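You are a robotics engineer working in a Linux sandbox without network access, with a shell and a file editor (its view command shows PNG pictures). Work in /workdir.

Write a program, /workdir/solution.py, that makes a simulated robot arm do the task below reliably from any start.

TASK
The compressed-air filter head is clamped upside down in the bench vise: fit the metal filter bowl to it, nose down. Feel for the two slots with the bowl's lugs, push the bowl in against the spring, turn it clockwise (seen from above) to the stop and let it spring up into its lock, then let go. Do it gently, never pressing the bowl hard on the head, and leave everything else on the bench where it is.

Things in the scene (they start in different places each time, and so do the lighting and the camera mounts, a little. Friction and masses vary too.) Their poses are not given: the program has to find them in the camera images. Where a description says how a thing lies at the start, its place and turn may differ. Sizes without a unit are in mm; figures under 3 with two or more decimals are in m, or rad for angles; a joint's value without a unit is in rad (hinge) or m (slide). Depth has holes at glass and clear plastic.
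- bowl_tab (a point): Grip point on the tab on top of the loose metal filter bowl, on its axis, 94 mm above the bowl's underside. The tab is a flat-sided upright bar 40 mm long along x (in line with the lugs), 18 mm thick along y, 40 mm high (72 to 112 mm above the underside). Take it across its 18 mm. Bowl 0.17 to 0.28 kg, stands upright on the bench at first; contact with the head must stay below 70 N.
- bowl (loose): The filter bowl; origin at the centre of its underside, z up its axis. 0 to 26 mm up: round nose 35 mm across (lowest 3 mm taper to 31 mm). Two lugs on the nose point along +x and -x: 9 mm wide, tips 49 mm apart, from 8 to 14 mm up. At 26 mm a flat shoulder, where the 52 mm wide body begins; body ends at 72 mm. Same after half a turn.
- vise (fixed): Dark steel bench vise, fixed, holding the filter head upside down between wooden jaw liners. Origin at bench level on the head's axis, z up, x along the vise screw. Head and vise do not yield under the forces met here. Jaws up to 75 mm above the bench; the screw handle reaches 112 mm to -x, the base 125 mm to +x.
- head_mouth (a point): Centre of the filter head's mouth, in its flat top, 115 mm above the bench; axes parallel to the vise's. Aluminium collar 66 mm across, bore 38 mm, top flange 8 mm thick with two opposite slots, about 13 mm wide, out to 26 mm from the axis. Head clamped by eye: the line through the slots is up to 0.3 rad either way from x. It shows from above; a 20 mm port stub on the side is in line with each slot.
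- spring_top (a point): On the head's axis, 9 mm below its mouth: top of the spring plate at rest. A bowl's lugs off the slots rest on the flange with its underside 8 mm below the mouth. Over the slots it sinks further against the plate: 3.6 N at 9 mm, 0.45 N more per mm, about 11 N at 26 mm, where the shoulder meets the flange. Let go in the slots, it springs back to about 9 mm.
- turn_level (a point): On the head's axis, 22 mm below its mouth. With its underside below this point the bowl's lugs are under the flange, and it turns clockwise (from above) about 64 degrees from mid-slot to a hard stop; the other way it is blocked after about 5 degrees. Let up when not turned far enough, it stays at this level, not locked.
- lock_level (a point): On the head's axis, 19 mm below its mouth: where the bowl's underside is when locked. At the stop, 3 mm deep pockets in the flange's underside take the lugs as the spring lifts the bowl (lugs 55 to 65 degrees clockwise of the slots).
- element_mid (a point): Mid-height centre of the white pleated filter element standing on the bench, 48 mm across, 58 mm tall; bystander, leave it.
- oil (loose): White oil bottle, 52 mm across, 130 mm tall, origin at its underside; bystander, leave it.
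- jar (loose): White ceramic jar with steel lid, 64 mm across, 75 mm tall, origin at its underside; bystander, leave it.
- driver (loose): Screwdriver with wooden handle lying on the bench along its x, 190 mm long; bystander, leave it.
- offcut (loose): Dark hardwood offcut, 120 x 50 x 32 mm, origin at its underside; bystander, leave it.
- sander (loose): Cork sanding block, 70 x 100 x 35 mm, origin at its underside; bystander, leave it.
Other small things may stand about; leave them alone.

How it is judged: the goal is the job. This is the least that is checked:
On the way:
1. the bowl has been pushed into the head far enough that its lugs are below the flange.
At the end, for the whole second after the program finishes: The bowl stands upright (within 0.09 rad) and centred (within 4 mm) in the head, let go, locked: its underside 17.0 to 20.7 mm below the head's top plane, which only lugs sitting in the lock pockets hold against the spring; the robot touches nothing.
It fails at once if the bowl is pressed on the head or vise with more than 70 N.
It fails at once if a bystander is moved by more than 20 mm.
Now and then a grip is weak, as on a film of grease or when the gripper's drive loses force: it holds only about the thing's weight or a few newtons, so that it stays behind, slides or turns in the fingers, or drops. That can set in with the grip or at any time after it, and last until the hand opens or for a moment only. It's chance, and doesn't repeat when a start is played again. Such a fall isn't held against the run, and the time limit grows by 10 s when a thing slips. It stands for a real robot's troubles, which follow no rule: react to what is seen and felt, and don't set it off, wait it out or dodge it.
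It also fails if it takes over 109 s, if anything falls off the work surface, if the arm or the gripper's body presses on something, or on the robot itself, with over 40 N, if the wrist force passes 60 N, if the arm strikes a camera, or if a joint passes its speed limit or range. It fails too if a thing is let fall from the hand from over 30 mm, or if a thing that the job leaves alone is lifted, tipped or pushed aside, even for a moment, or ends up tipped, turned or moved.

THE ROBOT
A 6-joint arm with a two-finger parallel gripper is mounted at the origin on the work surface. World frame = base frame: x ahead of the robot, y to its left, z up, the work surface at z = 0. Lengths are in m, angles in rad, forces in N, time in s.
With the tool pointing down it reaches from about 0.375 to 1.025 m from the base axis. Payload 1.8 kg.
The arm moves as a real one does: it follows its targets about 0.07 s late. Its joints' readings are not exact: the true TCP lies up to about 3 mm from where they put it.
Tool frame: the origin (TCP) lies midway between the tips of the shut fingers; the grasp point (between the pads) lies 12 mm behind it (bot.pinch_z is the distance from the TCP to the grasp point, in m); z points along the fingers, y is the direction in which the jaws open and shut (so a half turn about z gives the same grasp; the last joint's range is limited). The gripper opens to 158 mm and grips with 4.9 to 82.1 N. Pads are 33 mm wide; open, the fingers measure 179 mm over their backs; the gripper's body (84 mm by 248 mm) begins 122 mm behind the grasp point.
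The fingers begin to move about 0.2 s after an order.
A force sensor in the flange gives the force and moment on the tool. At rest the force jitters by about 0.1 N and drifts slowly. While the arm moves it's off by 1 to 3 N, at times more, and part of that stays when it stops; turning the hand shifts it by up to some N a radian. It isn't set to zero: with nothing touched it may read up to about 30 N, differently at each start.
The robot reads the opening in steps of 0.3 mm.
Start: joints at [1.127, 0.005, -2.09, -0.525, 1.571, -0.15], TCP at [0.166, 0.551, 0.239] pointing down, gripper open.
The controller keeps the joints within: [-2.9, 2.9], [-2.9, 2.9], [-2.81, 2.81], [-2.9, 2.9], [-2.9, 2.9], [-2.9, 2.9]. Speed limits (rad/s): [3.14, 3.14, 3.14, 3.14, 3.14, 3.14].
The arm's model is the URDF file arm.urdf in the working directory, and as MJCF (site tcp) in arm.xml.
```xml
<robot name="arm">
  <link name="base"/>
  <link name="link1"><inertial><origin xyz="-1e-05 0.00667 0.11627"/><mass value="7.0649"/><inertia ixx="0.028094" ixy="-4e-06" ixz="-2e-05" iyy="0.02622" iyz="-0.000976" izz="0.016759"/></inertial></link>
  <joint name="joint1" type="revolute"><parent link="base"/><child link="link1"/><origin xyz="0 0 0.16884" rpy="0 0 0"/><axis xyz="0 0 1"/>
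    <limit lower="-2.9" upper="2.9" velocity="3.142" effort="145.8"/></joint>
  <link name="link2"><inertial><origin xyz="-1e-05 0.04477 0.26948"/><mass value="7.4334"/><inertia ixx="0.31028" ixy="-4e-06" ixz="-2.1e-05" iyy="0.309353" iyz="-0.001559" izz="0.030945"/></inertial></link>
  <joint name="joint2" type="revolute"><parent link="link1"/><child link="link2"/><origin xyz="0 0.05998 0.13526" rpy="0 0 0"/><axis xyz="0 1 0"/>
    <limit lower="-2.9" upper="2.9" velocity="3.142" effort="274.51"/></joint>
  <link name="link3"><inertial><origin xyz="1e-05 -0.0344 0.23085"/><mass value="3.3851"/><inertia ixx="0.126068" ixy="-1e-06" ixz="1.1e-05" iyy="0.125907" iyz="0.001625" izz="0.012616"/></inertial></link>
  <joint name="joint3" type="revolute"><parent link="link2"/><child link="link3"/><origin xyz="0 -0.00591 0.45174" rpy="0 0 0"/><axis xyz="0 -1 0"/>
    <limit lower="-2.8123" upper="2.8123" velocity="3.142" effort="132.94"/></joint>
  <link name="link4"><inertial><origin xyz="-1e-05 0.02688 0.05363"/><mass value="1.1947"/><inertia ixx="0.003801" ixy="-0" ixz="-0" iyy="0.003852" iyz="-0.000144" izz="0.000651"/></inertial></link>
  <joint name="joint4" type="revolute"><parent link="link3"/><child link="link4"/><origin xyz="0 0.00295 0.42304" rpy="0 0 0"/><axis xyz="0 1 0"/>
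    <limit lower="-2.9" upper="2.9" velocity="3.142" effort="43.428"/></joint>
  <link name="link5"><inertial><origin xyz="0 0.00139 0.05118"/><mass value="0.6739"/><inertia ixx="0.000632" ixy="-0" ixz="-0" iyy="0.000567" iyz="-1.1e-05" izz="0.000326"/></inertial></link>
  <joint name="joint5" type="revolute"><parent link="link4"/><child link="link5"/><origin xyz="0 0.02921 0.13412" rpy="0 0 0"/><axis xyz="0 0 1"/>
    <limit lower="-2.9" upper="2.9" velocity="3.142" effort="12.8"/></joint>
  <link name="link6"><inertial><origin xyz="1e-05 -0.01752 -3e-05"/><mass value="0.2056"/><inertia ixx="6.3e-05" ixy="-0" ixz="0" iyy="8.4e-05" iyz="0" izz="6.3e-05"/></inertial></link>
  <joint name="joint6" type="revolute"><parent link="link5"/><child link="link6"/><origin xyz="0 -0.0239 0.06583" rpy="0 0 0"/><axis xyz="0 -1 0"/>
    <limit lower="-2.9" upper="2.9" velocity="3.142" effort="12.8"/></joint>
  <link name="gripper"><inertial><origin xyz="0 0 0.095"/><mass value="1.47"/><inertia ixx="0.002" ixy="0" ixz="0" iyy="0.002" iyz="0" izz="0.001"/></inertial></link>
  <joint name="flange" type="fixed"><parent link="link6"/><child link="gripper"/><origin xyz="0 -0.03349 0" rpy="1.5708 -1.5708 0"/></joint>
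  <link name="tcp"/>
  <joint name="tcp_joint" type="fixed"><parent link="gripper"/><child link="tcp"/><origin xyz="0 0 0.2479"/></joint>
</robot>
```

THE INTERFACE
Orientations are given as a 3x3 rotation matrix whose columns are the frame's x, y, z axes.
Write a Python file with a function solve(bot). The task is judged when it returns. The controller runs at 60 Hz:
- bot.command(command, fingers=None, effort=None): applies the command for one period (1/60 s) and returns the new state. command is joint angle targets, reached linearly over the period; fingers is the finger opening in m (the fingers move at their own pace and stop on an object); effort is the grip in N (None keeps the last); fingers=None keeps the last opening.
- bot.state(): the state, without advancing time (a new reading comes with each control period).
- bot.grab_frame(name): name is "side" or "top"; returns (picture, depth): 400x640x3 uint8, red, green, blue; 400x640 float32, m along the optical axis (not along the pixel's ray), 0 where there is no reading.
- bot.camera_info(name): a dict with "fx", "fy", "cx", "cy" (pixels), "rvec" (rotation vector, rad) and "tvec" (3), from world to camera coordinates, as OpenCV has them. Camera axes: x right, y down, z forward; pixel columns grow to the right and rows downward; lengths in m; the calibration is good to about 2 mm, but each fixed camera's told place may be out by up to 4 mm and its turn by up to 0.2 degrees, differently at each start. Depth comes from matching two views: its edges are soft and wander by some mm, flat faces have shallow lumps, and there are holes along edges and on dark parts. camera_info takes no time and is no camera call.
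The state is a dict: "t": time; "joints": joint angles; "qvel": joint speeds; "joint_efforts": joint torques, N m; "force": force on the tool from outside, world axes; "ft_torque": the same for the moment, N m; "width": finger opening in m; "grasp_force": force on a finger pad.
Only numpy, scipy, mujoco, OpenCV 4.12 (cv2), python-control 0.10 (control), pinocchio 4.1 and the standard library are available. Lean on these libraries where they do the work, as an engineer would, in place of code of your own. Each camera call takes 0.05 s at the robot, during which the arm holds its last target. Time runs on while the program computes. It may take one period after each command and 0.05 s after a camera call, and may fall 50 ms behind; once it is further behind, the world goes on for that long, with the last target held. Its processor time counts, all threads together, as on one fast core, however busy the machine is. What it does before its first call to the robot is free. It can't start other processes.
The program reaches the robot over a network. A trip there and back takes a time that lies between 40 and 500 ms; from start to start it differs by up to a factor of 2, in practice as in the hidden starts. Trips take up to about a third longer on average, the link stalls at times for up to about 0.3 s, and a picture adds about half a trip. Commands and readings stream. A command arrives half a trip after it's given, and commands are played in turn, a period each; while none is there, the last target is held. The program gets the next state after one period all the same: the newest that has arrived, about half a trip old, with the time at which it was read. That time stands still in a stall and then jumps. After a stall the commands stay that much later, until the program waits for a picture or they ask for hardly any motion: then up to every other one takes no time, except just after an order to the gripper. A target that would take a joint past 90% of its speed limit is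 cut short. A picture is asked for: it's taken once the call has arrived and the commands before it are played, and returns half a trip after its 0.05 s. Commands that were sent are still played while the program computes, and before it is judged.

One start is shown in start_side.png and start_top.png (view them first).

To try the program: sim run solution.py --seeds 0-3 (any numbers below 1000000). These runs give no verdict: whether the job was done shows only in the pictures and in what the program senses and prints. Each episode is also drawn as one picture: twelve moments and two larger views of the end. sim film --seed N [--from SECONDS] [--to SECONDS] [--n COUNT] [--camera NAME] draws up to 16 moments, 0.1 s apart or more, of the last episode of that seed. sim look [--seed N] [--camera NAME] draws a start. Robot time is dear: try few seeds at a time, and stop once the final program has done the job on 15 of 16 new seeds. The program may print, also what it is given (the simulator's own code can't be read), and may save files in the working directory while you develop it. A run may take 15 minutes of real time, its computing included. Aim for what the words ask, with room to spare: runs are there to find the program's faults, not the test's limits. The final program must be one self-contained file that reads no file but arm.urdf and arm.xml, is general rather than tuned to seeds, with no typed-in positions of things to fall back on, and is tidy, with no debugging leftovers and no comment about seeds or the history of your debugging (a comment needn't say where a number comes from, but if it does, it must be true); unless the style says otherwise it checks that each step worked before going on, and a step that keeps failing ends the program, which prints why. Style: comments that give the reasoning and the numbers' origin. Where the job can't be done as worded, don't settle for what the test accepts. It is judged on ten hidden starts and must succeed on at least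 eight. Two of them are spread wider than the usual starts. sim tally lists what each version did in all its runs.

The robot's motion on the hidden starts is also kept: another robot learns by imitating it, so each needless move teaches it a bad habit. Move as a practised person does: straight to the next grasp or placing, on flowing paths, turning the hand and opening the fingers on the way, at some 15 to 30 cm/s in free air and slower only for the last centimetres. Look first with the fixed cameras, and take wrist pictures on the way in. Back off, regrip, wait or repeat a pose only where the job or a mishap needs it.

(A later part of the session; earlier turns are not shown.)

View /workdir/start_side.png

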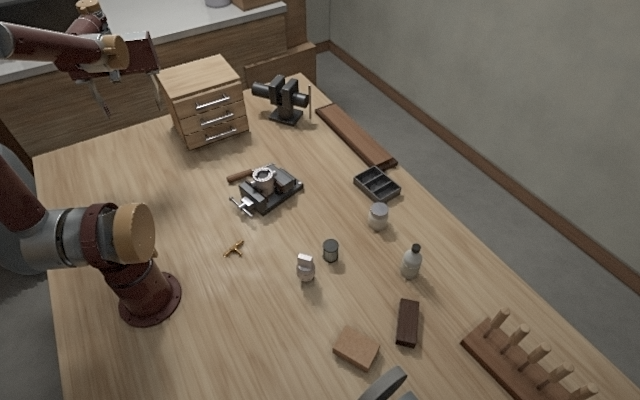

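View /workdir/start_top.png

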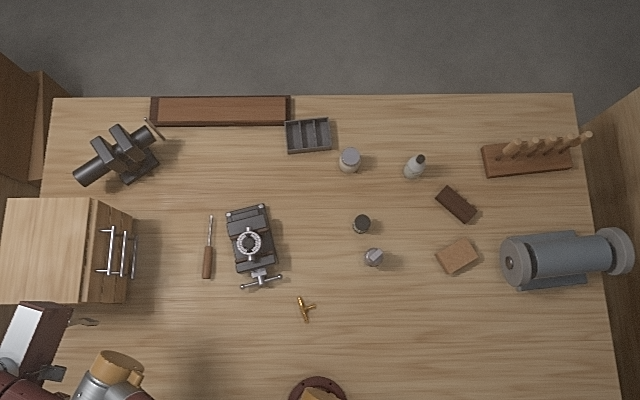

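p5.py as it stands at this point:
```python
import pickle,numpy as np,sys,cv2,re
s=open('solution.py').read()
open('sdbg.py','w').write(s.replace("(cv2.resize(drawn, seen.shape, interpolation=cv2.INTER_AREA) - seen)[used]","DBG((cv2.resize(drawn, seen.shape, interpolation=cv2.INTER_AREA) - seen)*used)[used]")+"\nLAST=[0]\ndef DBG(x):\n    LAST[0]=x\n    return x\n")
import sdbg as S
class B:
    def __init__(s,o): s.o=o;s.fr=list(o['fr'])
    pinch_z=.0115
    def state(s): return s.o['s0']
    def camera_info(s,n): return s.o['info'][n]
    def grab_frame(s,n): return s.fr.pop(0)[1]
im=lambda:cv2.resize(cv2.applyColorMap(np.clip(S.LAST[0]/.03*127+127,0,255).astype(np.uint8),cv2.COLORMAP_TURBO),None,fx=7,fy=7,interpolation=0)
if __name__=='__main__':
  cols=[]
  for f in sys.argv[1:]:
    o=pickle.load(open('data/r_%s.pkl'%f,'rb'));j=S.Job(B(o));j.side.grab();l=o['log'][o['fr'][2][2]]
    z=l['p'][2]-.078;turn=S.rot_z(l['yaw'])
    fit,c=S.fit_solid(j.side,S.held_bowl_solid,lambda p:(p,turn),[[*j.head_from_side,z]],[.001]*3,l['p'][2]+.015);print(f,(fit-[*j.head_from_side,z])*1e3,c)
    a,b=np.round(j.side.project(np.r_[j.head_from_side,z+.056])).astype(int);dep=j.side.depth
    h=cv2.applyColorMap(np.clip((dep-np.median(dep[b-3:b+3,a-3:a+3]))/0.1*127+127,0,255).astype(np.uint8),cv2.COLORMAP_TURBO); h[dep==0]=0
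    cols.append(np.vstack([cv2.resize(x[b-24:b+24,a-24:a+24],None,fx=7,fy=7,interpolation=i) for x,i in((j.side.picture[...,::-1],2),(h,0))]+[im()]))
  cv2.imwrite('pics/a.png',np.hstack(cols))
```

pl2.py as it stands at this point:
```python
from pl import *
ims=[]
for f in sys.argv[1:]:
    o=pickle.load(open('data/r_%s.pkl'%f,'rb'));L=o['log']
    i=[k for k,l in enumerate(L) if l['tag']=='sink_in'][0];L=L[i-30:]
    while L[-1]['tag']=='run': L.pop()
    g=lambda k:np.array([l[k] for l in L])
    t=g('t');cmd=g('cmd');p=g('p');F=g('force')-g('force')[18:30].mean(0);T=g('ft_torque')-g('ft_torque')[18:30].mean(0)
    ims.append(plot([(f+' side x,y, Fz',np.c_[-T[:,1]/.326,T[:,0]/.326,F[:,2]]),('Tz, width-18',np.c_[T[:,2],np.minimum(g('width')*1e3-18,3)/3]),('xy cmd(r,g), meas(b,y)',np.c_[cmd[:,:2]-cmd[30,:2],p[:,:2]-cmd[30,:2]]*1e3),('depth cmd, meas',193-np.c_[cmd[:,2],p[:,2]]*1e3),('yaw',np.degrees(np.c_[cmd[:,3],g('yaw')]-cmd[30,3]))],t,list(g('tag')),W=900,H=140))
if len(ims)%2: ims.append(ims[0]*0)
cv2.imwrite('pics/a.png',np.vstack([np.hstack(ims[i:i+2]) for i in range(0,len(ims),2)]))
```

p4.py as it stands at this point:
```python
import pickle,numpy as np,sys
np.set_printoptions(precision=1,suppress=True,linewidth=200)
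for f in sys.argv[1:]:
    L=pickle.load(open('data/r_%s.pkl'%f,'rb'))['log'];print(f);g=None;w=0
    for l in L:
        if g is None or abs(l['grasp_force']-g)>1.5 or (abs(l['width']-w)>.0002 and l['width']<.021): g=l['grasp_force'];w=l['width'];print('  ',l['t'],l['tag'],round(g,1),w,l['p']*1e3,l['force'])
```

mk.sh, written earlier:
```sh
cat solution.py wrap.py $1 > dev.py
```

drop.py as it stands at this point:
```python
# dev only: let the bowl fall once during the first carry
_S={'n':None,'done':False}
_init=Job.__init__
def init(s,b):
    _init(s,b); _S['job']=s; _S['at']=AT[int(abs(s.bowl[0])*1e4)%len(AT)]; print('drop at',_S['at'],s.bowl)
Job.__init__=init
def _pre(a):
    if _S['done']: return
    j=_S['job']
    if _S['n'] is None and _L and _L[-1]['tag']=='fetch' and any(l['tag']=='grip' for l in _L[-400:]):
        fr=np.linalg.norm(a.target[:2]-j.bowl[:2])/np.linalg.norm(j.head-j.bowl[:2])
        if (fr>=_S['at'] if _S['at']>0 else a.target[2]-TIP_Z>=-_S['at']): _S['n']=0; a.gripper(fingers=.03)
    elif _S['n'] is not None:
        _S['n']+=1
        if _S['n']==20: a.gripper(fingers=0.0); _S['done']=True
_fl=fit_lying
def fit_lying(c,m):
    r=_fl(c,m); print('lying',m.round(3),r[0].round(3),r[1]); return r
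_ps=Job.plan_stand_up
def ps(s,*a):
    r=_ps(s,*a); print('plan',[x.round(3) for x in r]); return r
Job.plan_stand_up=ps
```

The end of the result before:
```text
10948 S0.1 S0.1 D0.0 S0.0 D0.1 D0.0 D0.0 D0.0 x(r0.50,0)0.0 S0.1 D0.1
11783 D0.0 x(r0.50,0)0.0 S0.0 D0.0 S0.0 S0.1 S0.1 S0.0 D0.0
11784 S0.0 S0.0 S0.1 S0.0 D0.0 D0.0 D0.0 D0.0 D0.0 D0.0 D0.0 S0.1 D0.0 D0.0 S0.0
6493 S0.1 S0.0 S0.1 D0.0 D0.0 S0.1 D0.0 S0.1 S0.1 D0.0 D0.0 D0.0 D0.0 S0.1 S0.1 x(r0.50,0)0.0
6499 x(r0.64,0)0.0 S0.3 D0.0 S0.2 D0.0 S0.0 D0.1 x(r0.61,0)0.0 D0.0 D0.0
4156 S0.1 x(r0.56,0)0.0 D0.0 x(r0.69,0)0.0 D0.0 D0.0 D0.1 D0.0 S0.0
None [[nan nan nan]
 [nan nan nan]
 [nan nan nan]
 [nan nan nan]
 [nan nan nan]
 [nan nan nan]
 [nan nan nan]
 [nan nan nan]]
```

```bash
cd /workdir; python3 - <<'E'
from p5 import *
o=pickle.load(open('data/r_4156.pkl','rb'));j=S.Job(B(o));a=j.arm;q=a.joints
for p in S.ground_plan(a.target,S.pose([.38,0],.1,0),8):
    q=a.inverse(p,q);print(q.round(2),np.linalg.norm(a.bones(q)[4:,:,:2],axis=-1).min())
E
sed -i "s/    r=_ps(s,\*a); print('plan',\[x.round(3) for x in r\]); return r/    print('plan',[x.round(3) for x in a]); return _ps(s,*a)/; s/Job.plan_stand_up/Job.carry_by_body/" drop.py
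(echo "AT=[-.02]"; cat drop.py) > h.py; sh mk.sh h.py; sim run dev.py --seeds 11
(echo "AT=[.1]"; cat drop.py) > h.py; sh mk.sh h.py; sim run dev.py --seeds 12-13
```

```text
[ 1.13  0.   -2.1  -0.53  1.57 -0.15] 0.3707948824456233
[ 1.08 -0.04 -2.16 -0.55  1.57 -0.12] 0.3455228109270326
[ 0.95 -0.16 -2.32 -0.59  1.57 -0.07] 0.28449209168714484
[ 0.72 -0.31 -2.5  -0.62  1.57 -0.06] 0.21463483829163651
[ 0.39 -0.41 -2.64 -0.66  1.57 -0.11] 0.1657390740862832
[ 0.07 -0.36 -2.7  -0.77  1.57 -0.19] 0.15475714260152126
[-0.15 -0.23 -2.7  -0.9   1.57 -0.22] 0.16908886882062615
[-0.23 -0.17 -2.69 -0.95  1.57 -0.23] 0.17943733082038524
seed 11: ran (39.31 s, 1.07 s of it while the program computed)
  peaks (forces smoothed over 0.04 s; joint_speed as a share of its limit): {'wrist_N': 20.69, 'joint_speed': 0.28}
  printed:
    0.0 drop at -0.02 [ 0.48985708 -0.05078987  2.21537431]
    7.0 the grip weakens: squeezing harder
    7.7 the bowl has slipped out of the fingers: looking for it
    12.8 the grip weakens: squeezing harder
    14.4 the bowl has slid about 4 mm in the fingers
    27.2 the bowl has risen only 4.3 mm: gripping again
    36.1 turned 63 degrees, risen 6.3 mm into the lock
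    37.6 the bowl is locked in the head
    37.6 /workdir/data/r_13292.pkl
seed 11 drawn, picture: /workdir/pics/film_23_11.png
1 run
seed 12: ran (73.93 s, 5.39 s of it while the program computed)
  peaks (forces smoothed over 0.04 s; joint_speed as a share of its limit): {'wrist_N': 15.94, 'joint_speed': 0.4}
  printed:
    0.0 drop at 0.1 [ 0.4616695  -0.26554973  0.05531478]
    7.4 the grip weakens: squeezing harder
    8.0 the bowl has slipped out of the fingers: looking for it
    13.3 lying [ 0.46  -0.025  0.024] [ 0.462 -0.033  0.024  1.554  0.019  1.918] 0.19615578546460632
    13.3 the bowl has toppled: moving it to where there is room
    13.3 plan [array([ 0.462, -0.033,  0.015,  1.554,  0.   ]), array([ 0.622, -0.073,  0.018,  1.554,  0.019])]
    30.6 lying [ 0.621 -0.067  0.026] [ 0.625 -0.074  0.025  1.591 -0.022  2.053] 0.19727451824165151
    30.6 the bowl has toppled: standing it up
    30.6 plan [array([ 0.625, -0.08 ,  0.018,  1.591,  0.559]), array([ 0.632, -0.067,  0.043,  0.791, -1.034])]
    50.7 lying [ 0.622 -0.071  0.083] [ 0.628 -0.072  0.046  1.882 -1.543 -0.868] 0.7563038553064656
    70.8 turned 59 degrees, risen 7.0 mm into the lock
    72.3 the bowl is locked in the head
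    72.3 /workdir/data/r_13918.pkl
seed 13: ran (65.34 s, 3.98 s of it while the program computed)
  peaks (forces smoothed over 0.04 s; joint_speed as a share of its limit): {'wrist_N': 22.43, 'joint_speed': 0.56}
  printed:
    0.0 drop at 0.1 [ 0.46086619 -0.00799936  1.75767788]
    6.5 the grip weakens: squeezing harder
    7.1 the bowl has slipped out of the fingers: looking for it
    12.6 lying [0.405 0.126 0.023] [0.409 0.122 0.022 2.403 0.012 0.876] 0.1720837715789543
    12.6 the bowl has toppled: standing it up
    12.6 plan [array([0.413, 0.118, 0.015, 2.403, 0.559]), array([ 0.448,  0.092,  0.043,  1.603, -1.   ])]
    32.0 lying [0.45  0.082 0.083] [ 0.455  0.084  0.044  0.507  1.621 -4.24 ] 0.4337196139244848
    32.0 the bowl has toppled: standing it up
    32.0 plan [array([0.449, 0.081, 0.037, 0.507, 0.559]), array([0.449, 0.081, 0.04 , 0.507, 0.609])]
    62.3 turned 58 degrees, risen 7.1 mm into the lock
    63.8 the bowl is locked in the head
    63.8 /workdir/data/r_13919.pkl
seed 12 drawn, picture: /workdir/pics/film_25_12.png
seed 13 drawn, picture: /workdir/pics/film_25_13.png
2 run
```

```bash
cd /workdir; python3 pl2.py 13292 13918 13919 10271; python3 p4.py 13292 | awk '$1>10' | head -50; sim film --seed 12 --from 33 --to 50 --n 12
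```

View /workdir/pics/a.png

```text
13292
   11.6917 grip 0.5 0.01984 [481.3 -35.3  79. ] [-3.6  5.7 -2.5]
   11.7167 grip 29.8 0.01798 [481.1 -35.6  78.8] [-6.   3.8 -1.1]
   12.75 fetch 18.1 0.01798 [477.3 -26.6 136.5] [-5.2  5.5 -4.5]
   12.7667 fetch 14.1 0.01798 [477.6 -24.6 140.4] [-4.6  4.4 -4.3]
   12.7833 fetch 12.4 0.01798 [478.  -22.4 144.3] [-4.7  4.5 -4.5]
   12.8333 fetch 30.0 0.01798 [479.2 -14.3 155.4] [-4.8  3.9 -4.1]
   13.2167 fetch 60.0 0.01767 [486.2  71.8 212.6] [-5.3  4.5 -4.1]
   21.7333 turn 16.2 0.01798 [502.5 235.3 171. ] [-8.3  3.6 10.1]
   21.9667 turn 12.8 0.01798 [502.4 234.7 170.5] [-3.1  3.8  1.4]
   21.9833 turn 16.0 0.01798 [502.2 234.7 170. ] [-3.2  5.1  5.2]
   23.6583 turn 11.0 0.01798 [501.5 234.  169.2] [-1.6  6.4  5.3]
   26.3833 let_rise 11.1 0.01829 [503.3 233.5 168.4] [-3.7  4.2  7.4]
   26.4333 let_rise 11.1 0.01798 [503.3 233.5 168.4] [-3.3  4.7  7.8]
   27.2833 lock 11.1 0.01829 [502.1 233.4 172.8] [ 2.3  7.9 -4.7]
   28.1333 release 0.7 0.0186 [501.1 233.4 173. ] [-1.5  6.3 -2. ]
   28.15 release 1.0 0.02046 [500.9 233.6 173. ] [-3.   7.1 -4.6]
   28.8417 grip 16.5 0.01798 [503.8 231.6 177.8] [-5.9  5.3 -0.8]
   28.8583 grip 29.9 0.01798 [503.8 231.6 177.9] [-4.2  5.5 -3.1]
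   33.35 turn 11.0 0.01829 [504.  232.  170.8] [-7.1  6.3  9.1]
   34.8833 let_rise 11.0 0.01798 [502.3 231.1 171.2] [-2.1  6.6  3.9]
   35.7333 let_rise 11.1 0.01829 [500.6 229.9 176.9] [1.5 7.2 1.3]
   36.6833 release 1.0 0.02046 [499.4 230.1 177. ] [-2.6  6.3 -3.1]
picture: /workdir/pics/part_0_12.png
```

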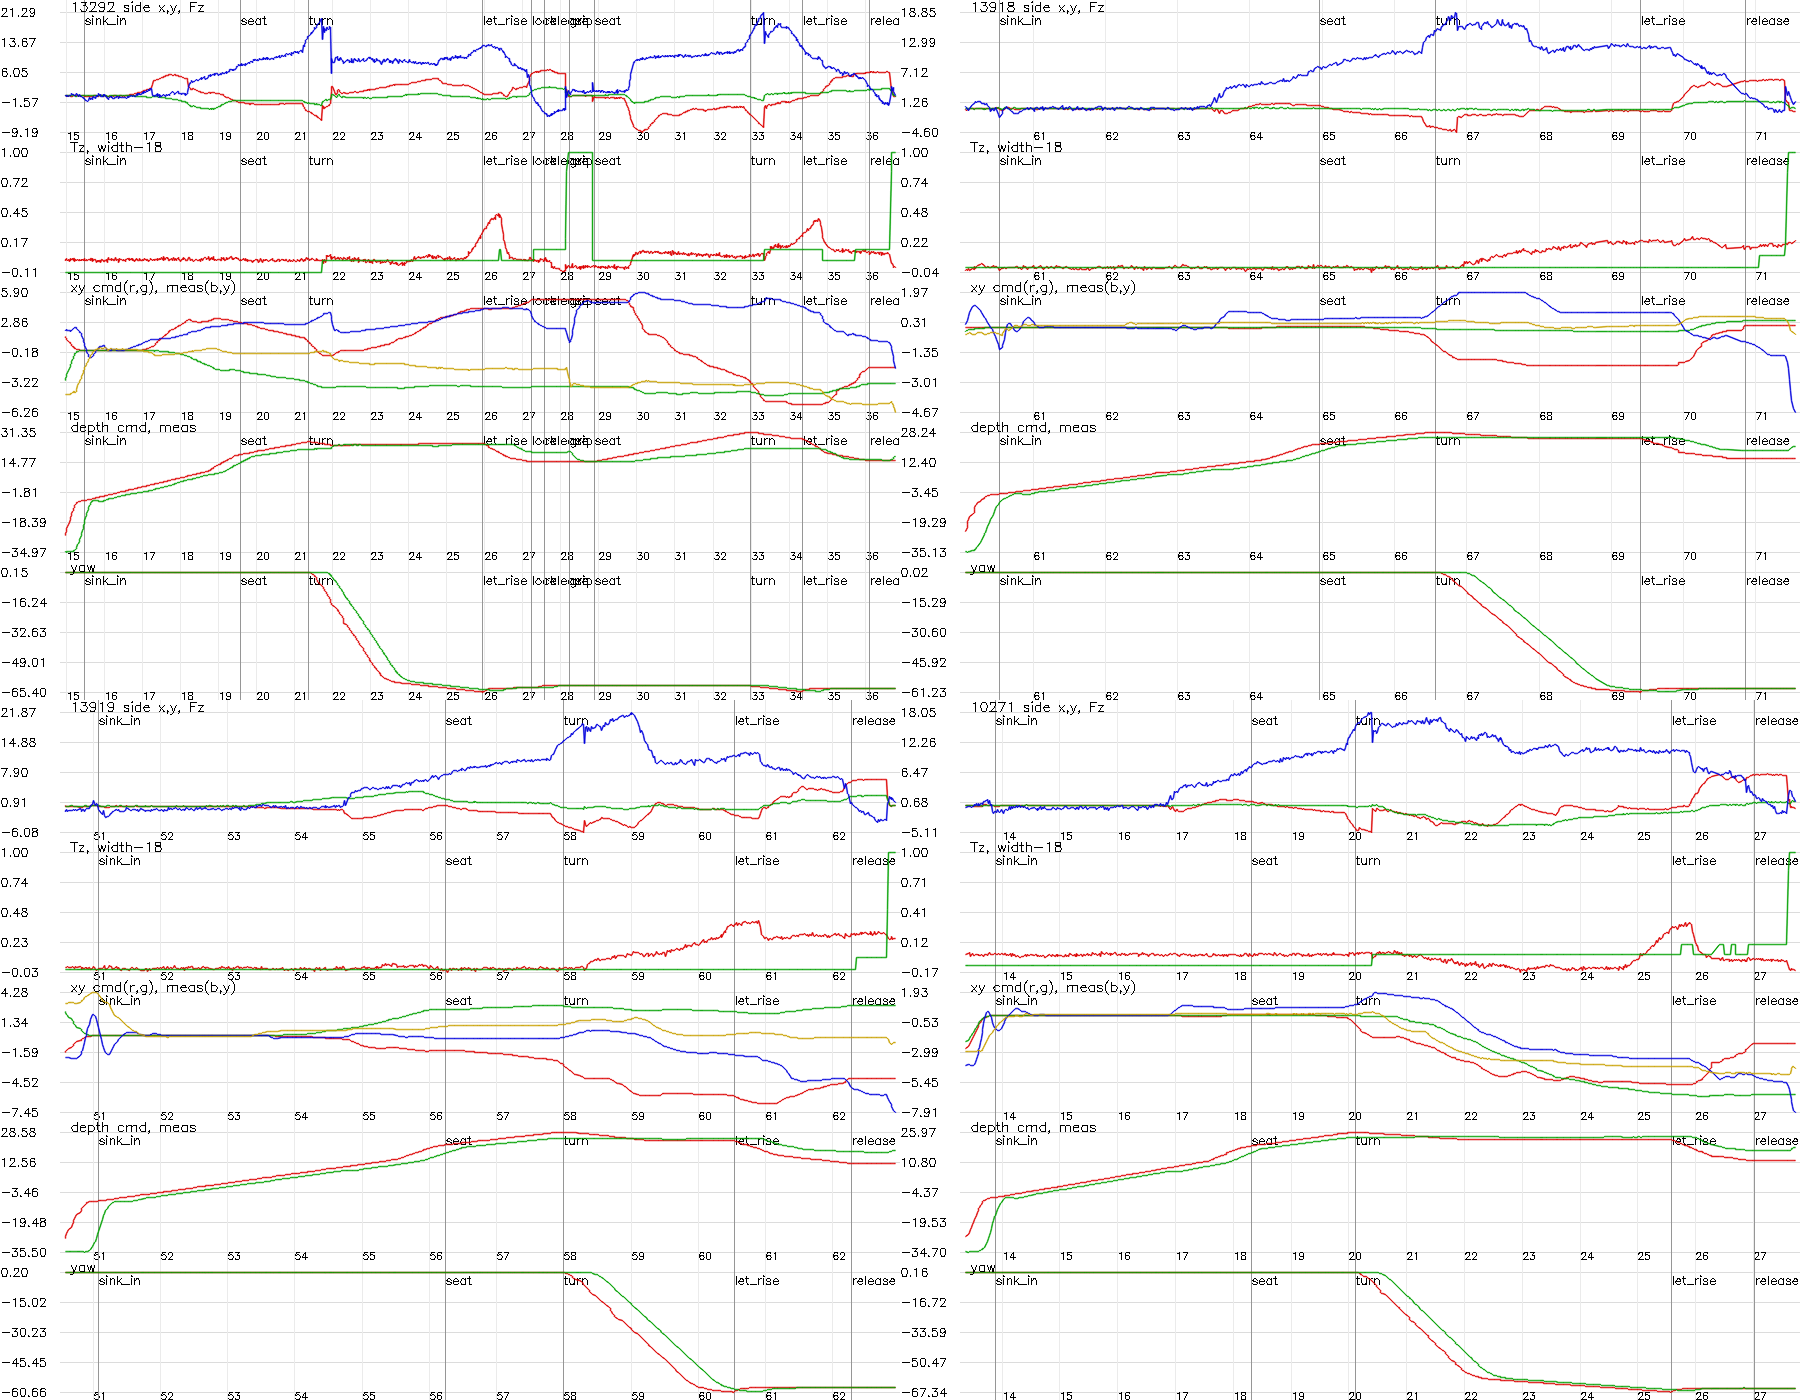

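View /workdir/pics/part_0_12.png

```bash
cd /workdir; cat > p8.py <<'E'
from p5 import *
np.set_printoptions(precision=3,suppress=True,linewidth=200)
for f,xy in((13918,[.625,-.074]),(13919,[.449,.082]),(13292,[.49,-.05]),(10271,[.502,-.037])):
    o=pickle.load(open('data/r_%s.pkl'%f,'rb'));j=S.Job(B(o))
    for n,fr,i,st in o['fr'][2:]:
        if n=='side':
            j.side.picture,j.side.depth=fr;print(f,round(st['t'],1),o['log'][i]['tag'],*S.fit_standing(j.side,np.array(xy)))
E
python3 p8.py
```

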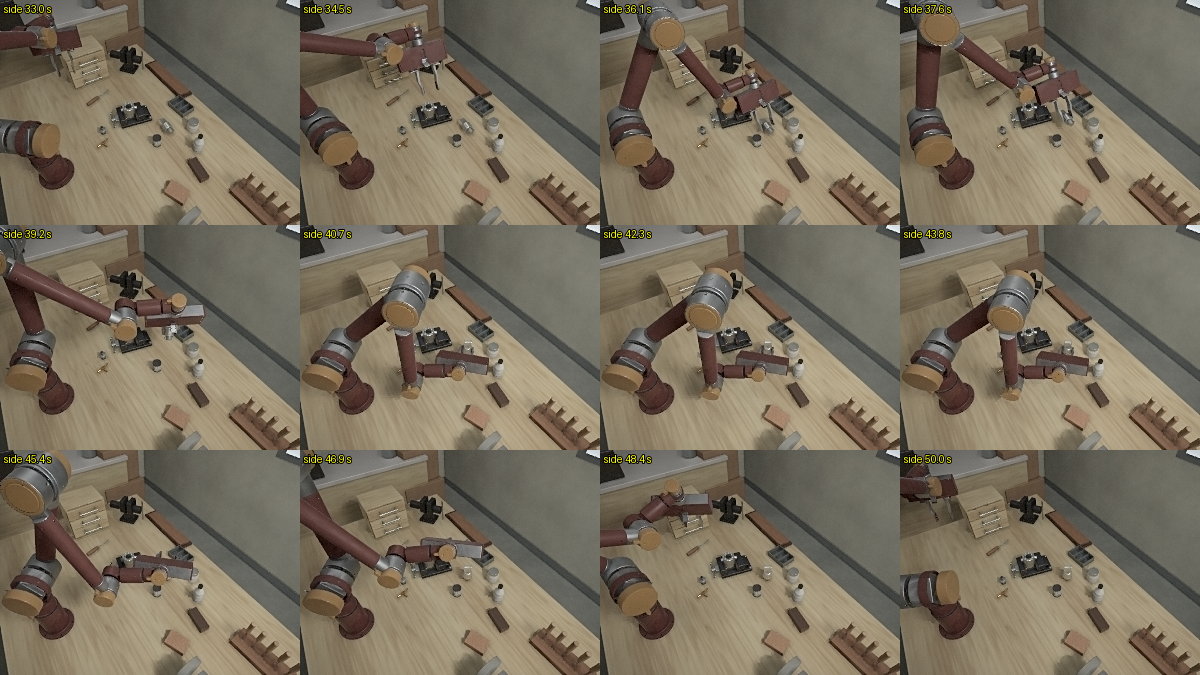

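```text
13918 9.1 find_again [ 0.753 -0.069  0.785] 3.4724149818520416
13918 13.3 find_again [0.757 0.023 1.109] 3.065953373043455
13918 30.5 find_again [ 0.615 -0.084  0.941] 2.4047114567697276
13918 45.6 find_again [ 1.187  0.502 25.712] 8.318406862854316
13918 50.7 find_again [ 0.625 -0.066  2.349] 0.36821868901142246
13918 59.4 sight [ 0.798  0.08  14.187] 3.249399352304302
13919 8.5 find_again [ 0.383  0.149 23.248] 2.8211882949511713
13919 12.6 find_again [ 0.376  0.101 21.385] 2.9425824912559184
13919 27.5 find_again [0.464 0.068 1.197] 4.010121621018884
13919 32.0 find_again [0.45  0.084 2.38 ] 0.43958874995167435
13919 45.0 fetch [0.45  0.082 2.749] 0.3837141008609969
13919 50.0 sight [0.041 0.013 5.914] 2.716254572008747
13292 9.0 fetch [ 0.481 -0.037  2.204] 0.6190791047110361
13292 14.4 sight [0.896 0.129 3.844] 3.8770876241237175
10271 7.2 fetch [ 0.502 -0.036  1.856] 0.47345747131379134
10271 12.8 sight [ 0.529  0.125 23.135] 1.882862445909022
```

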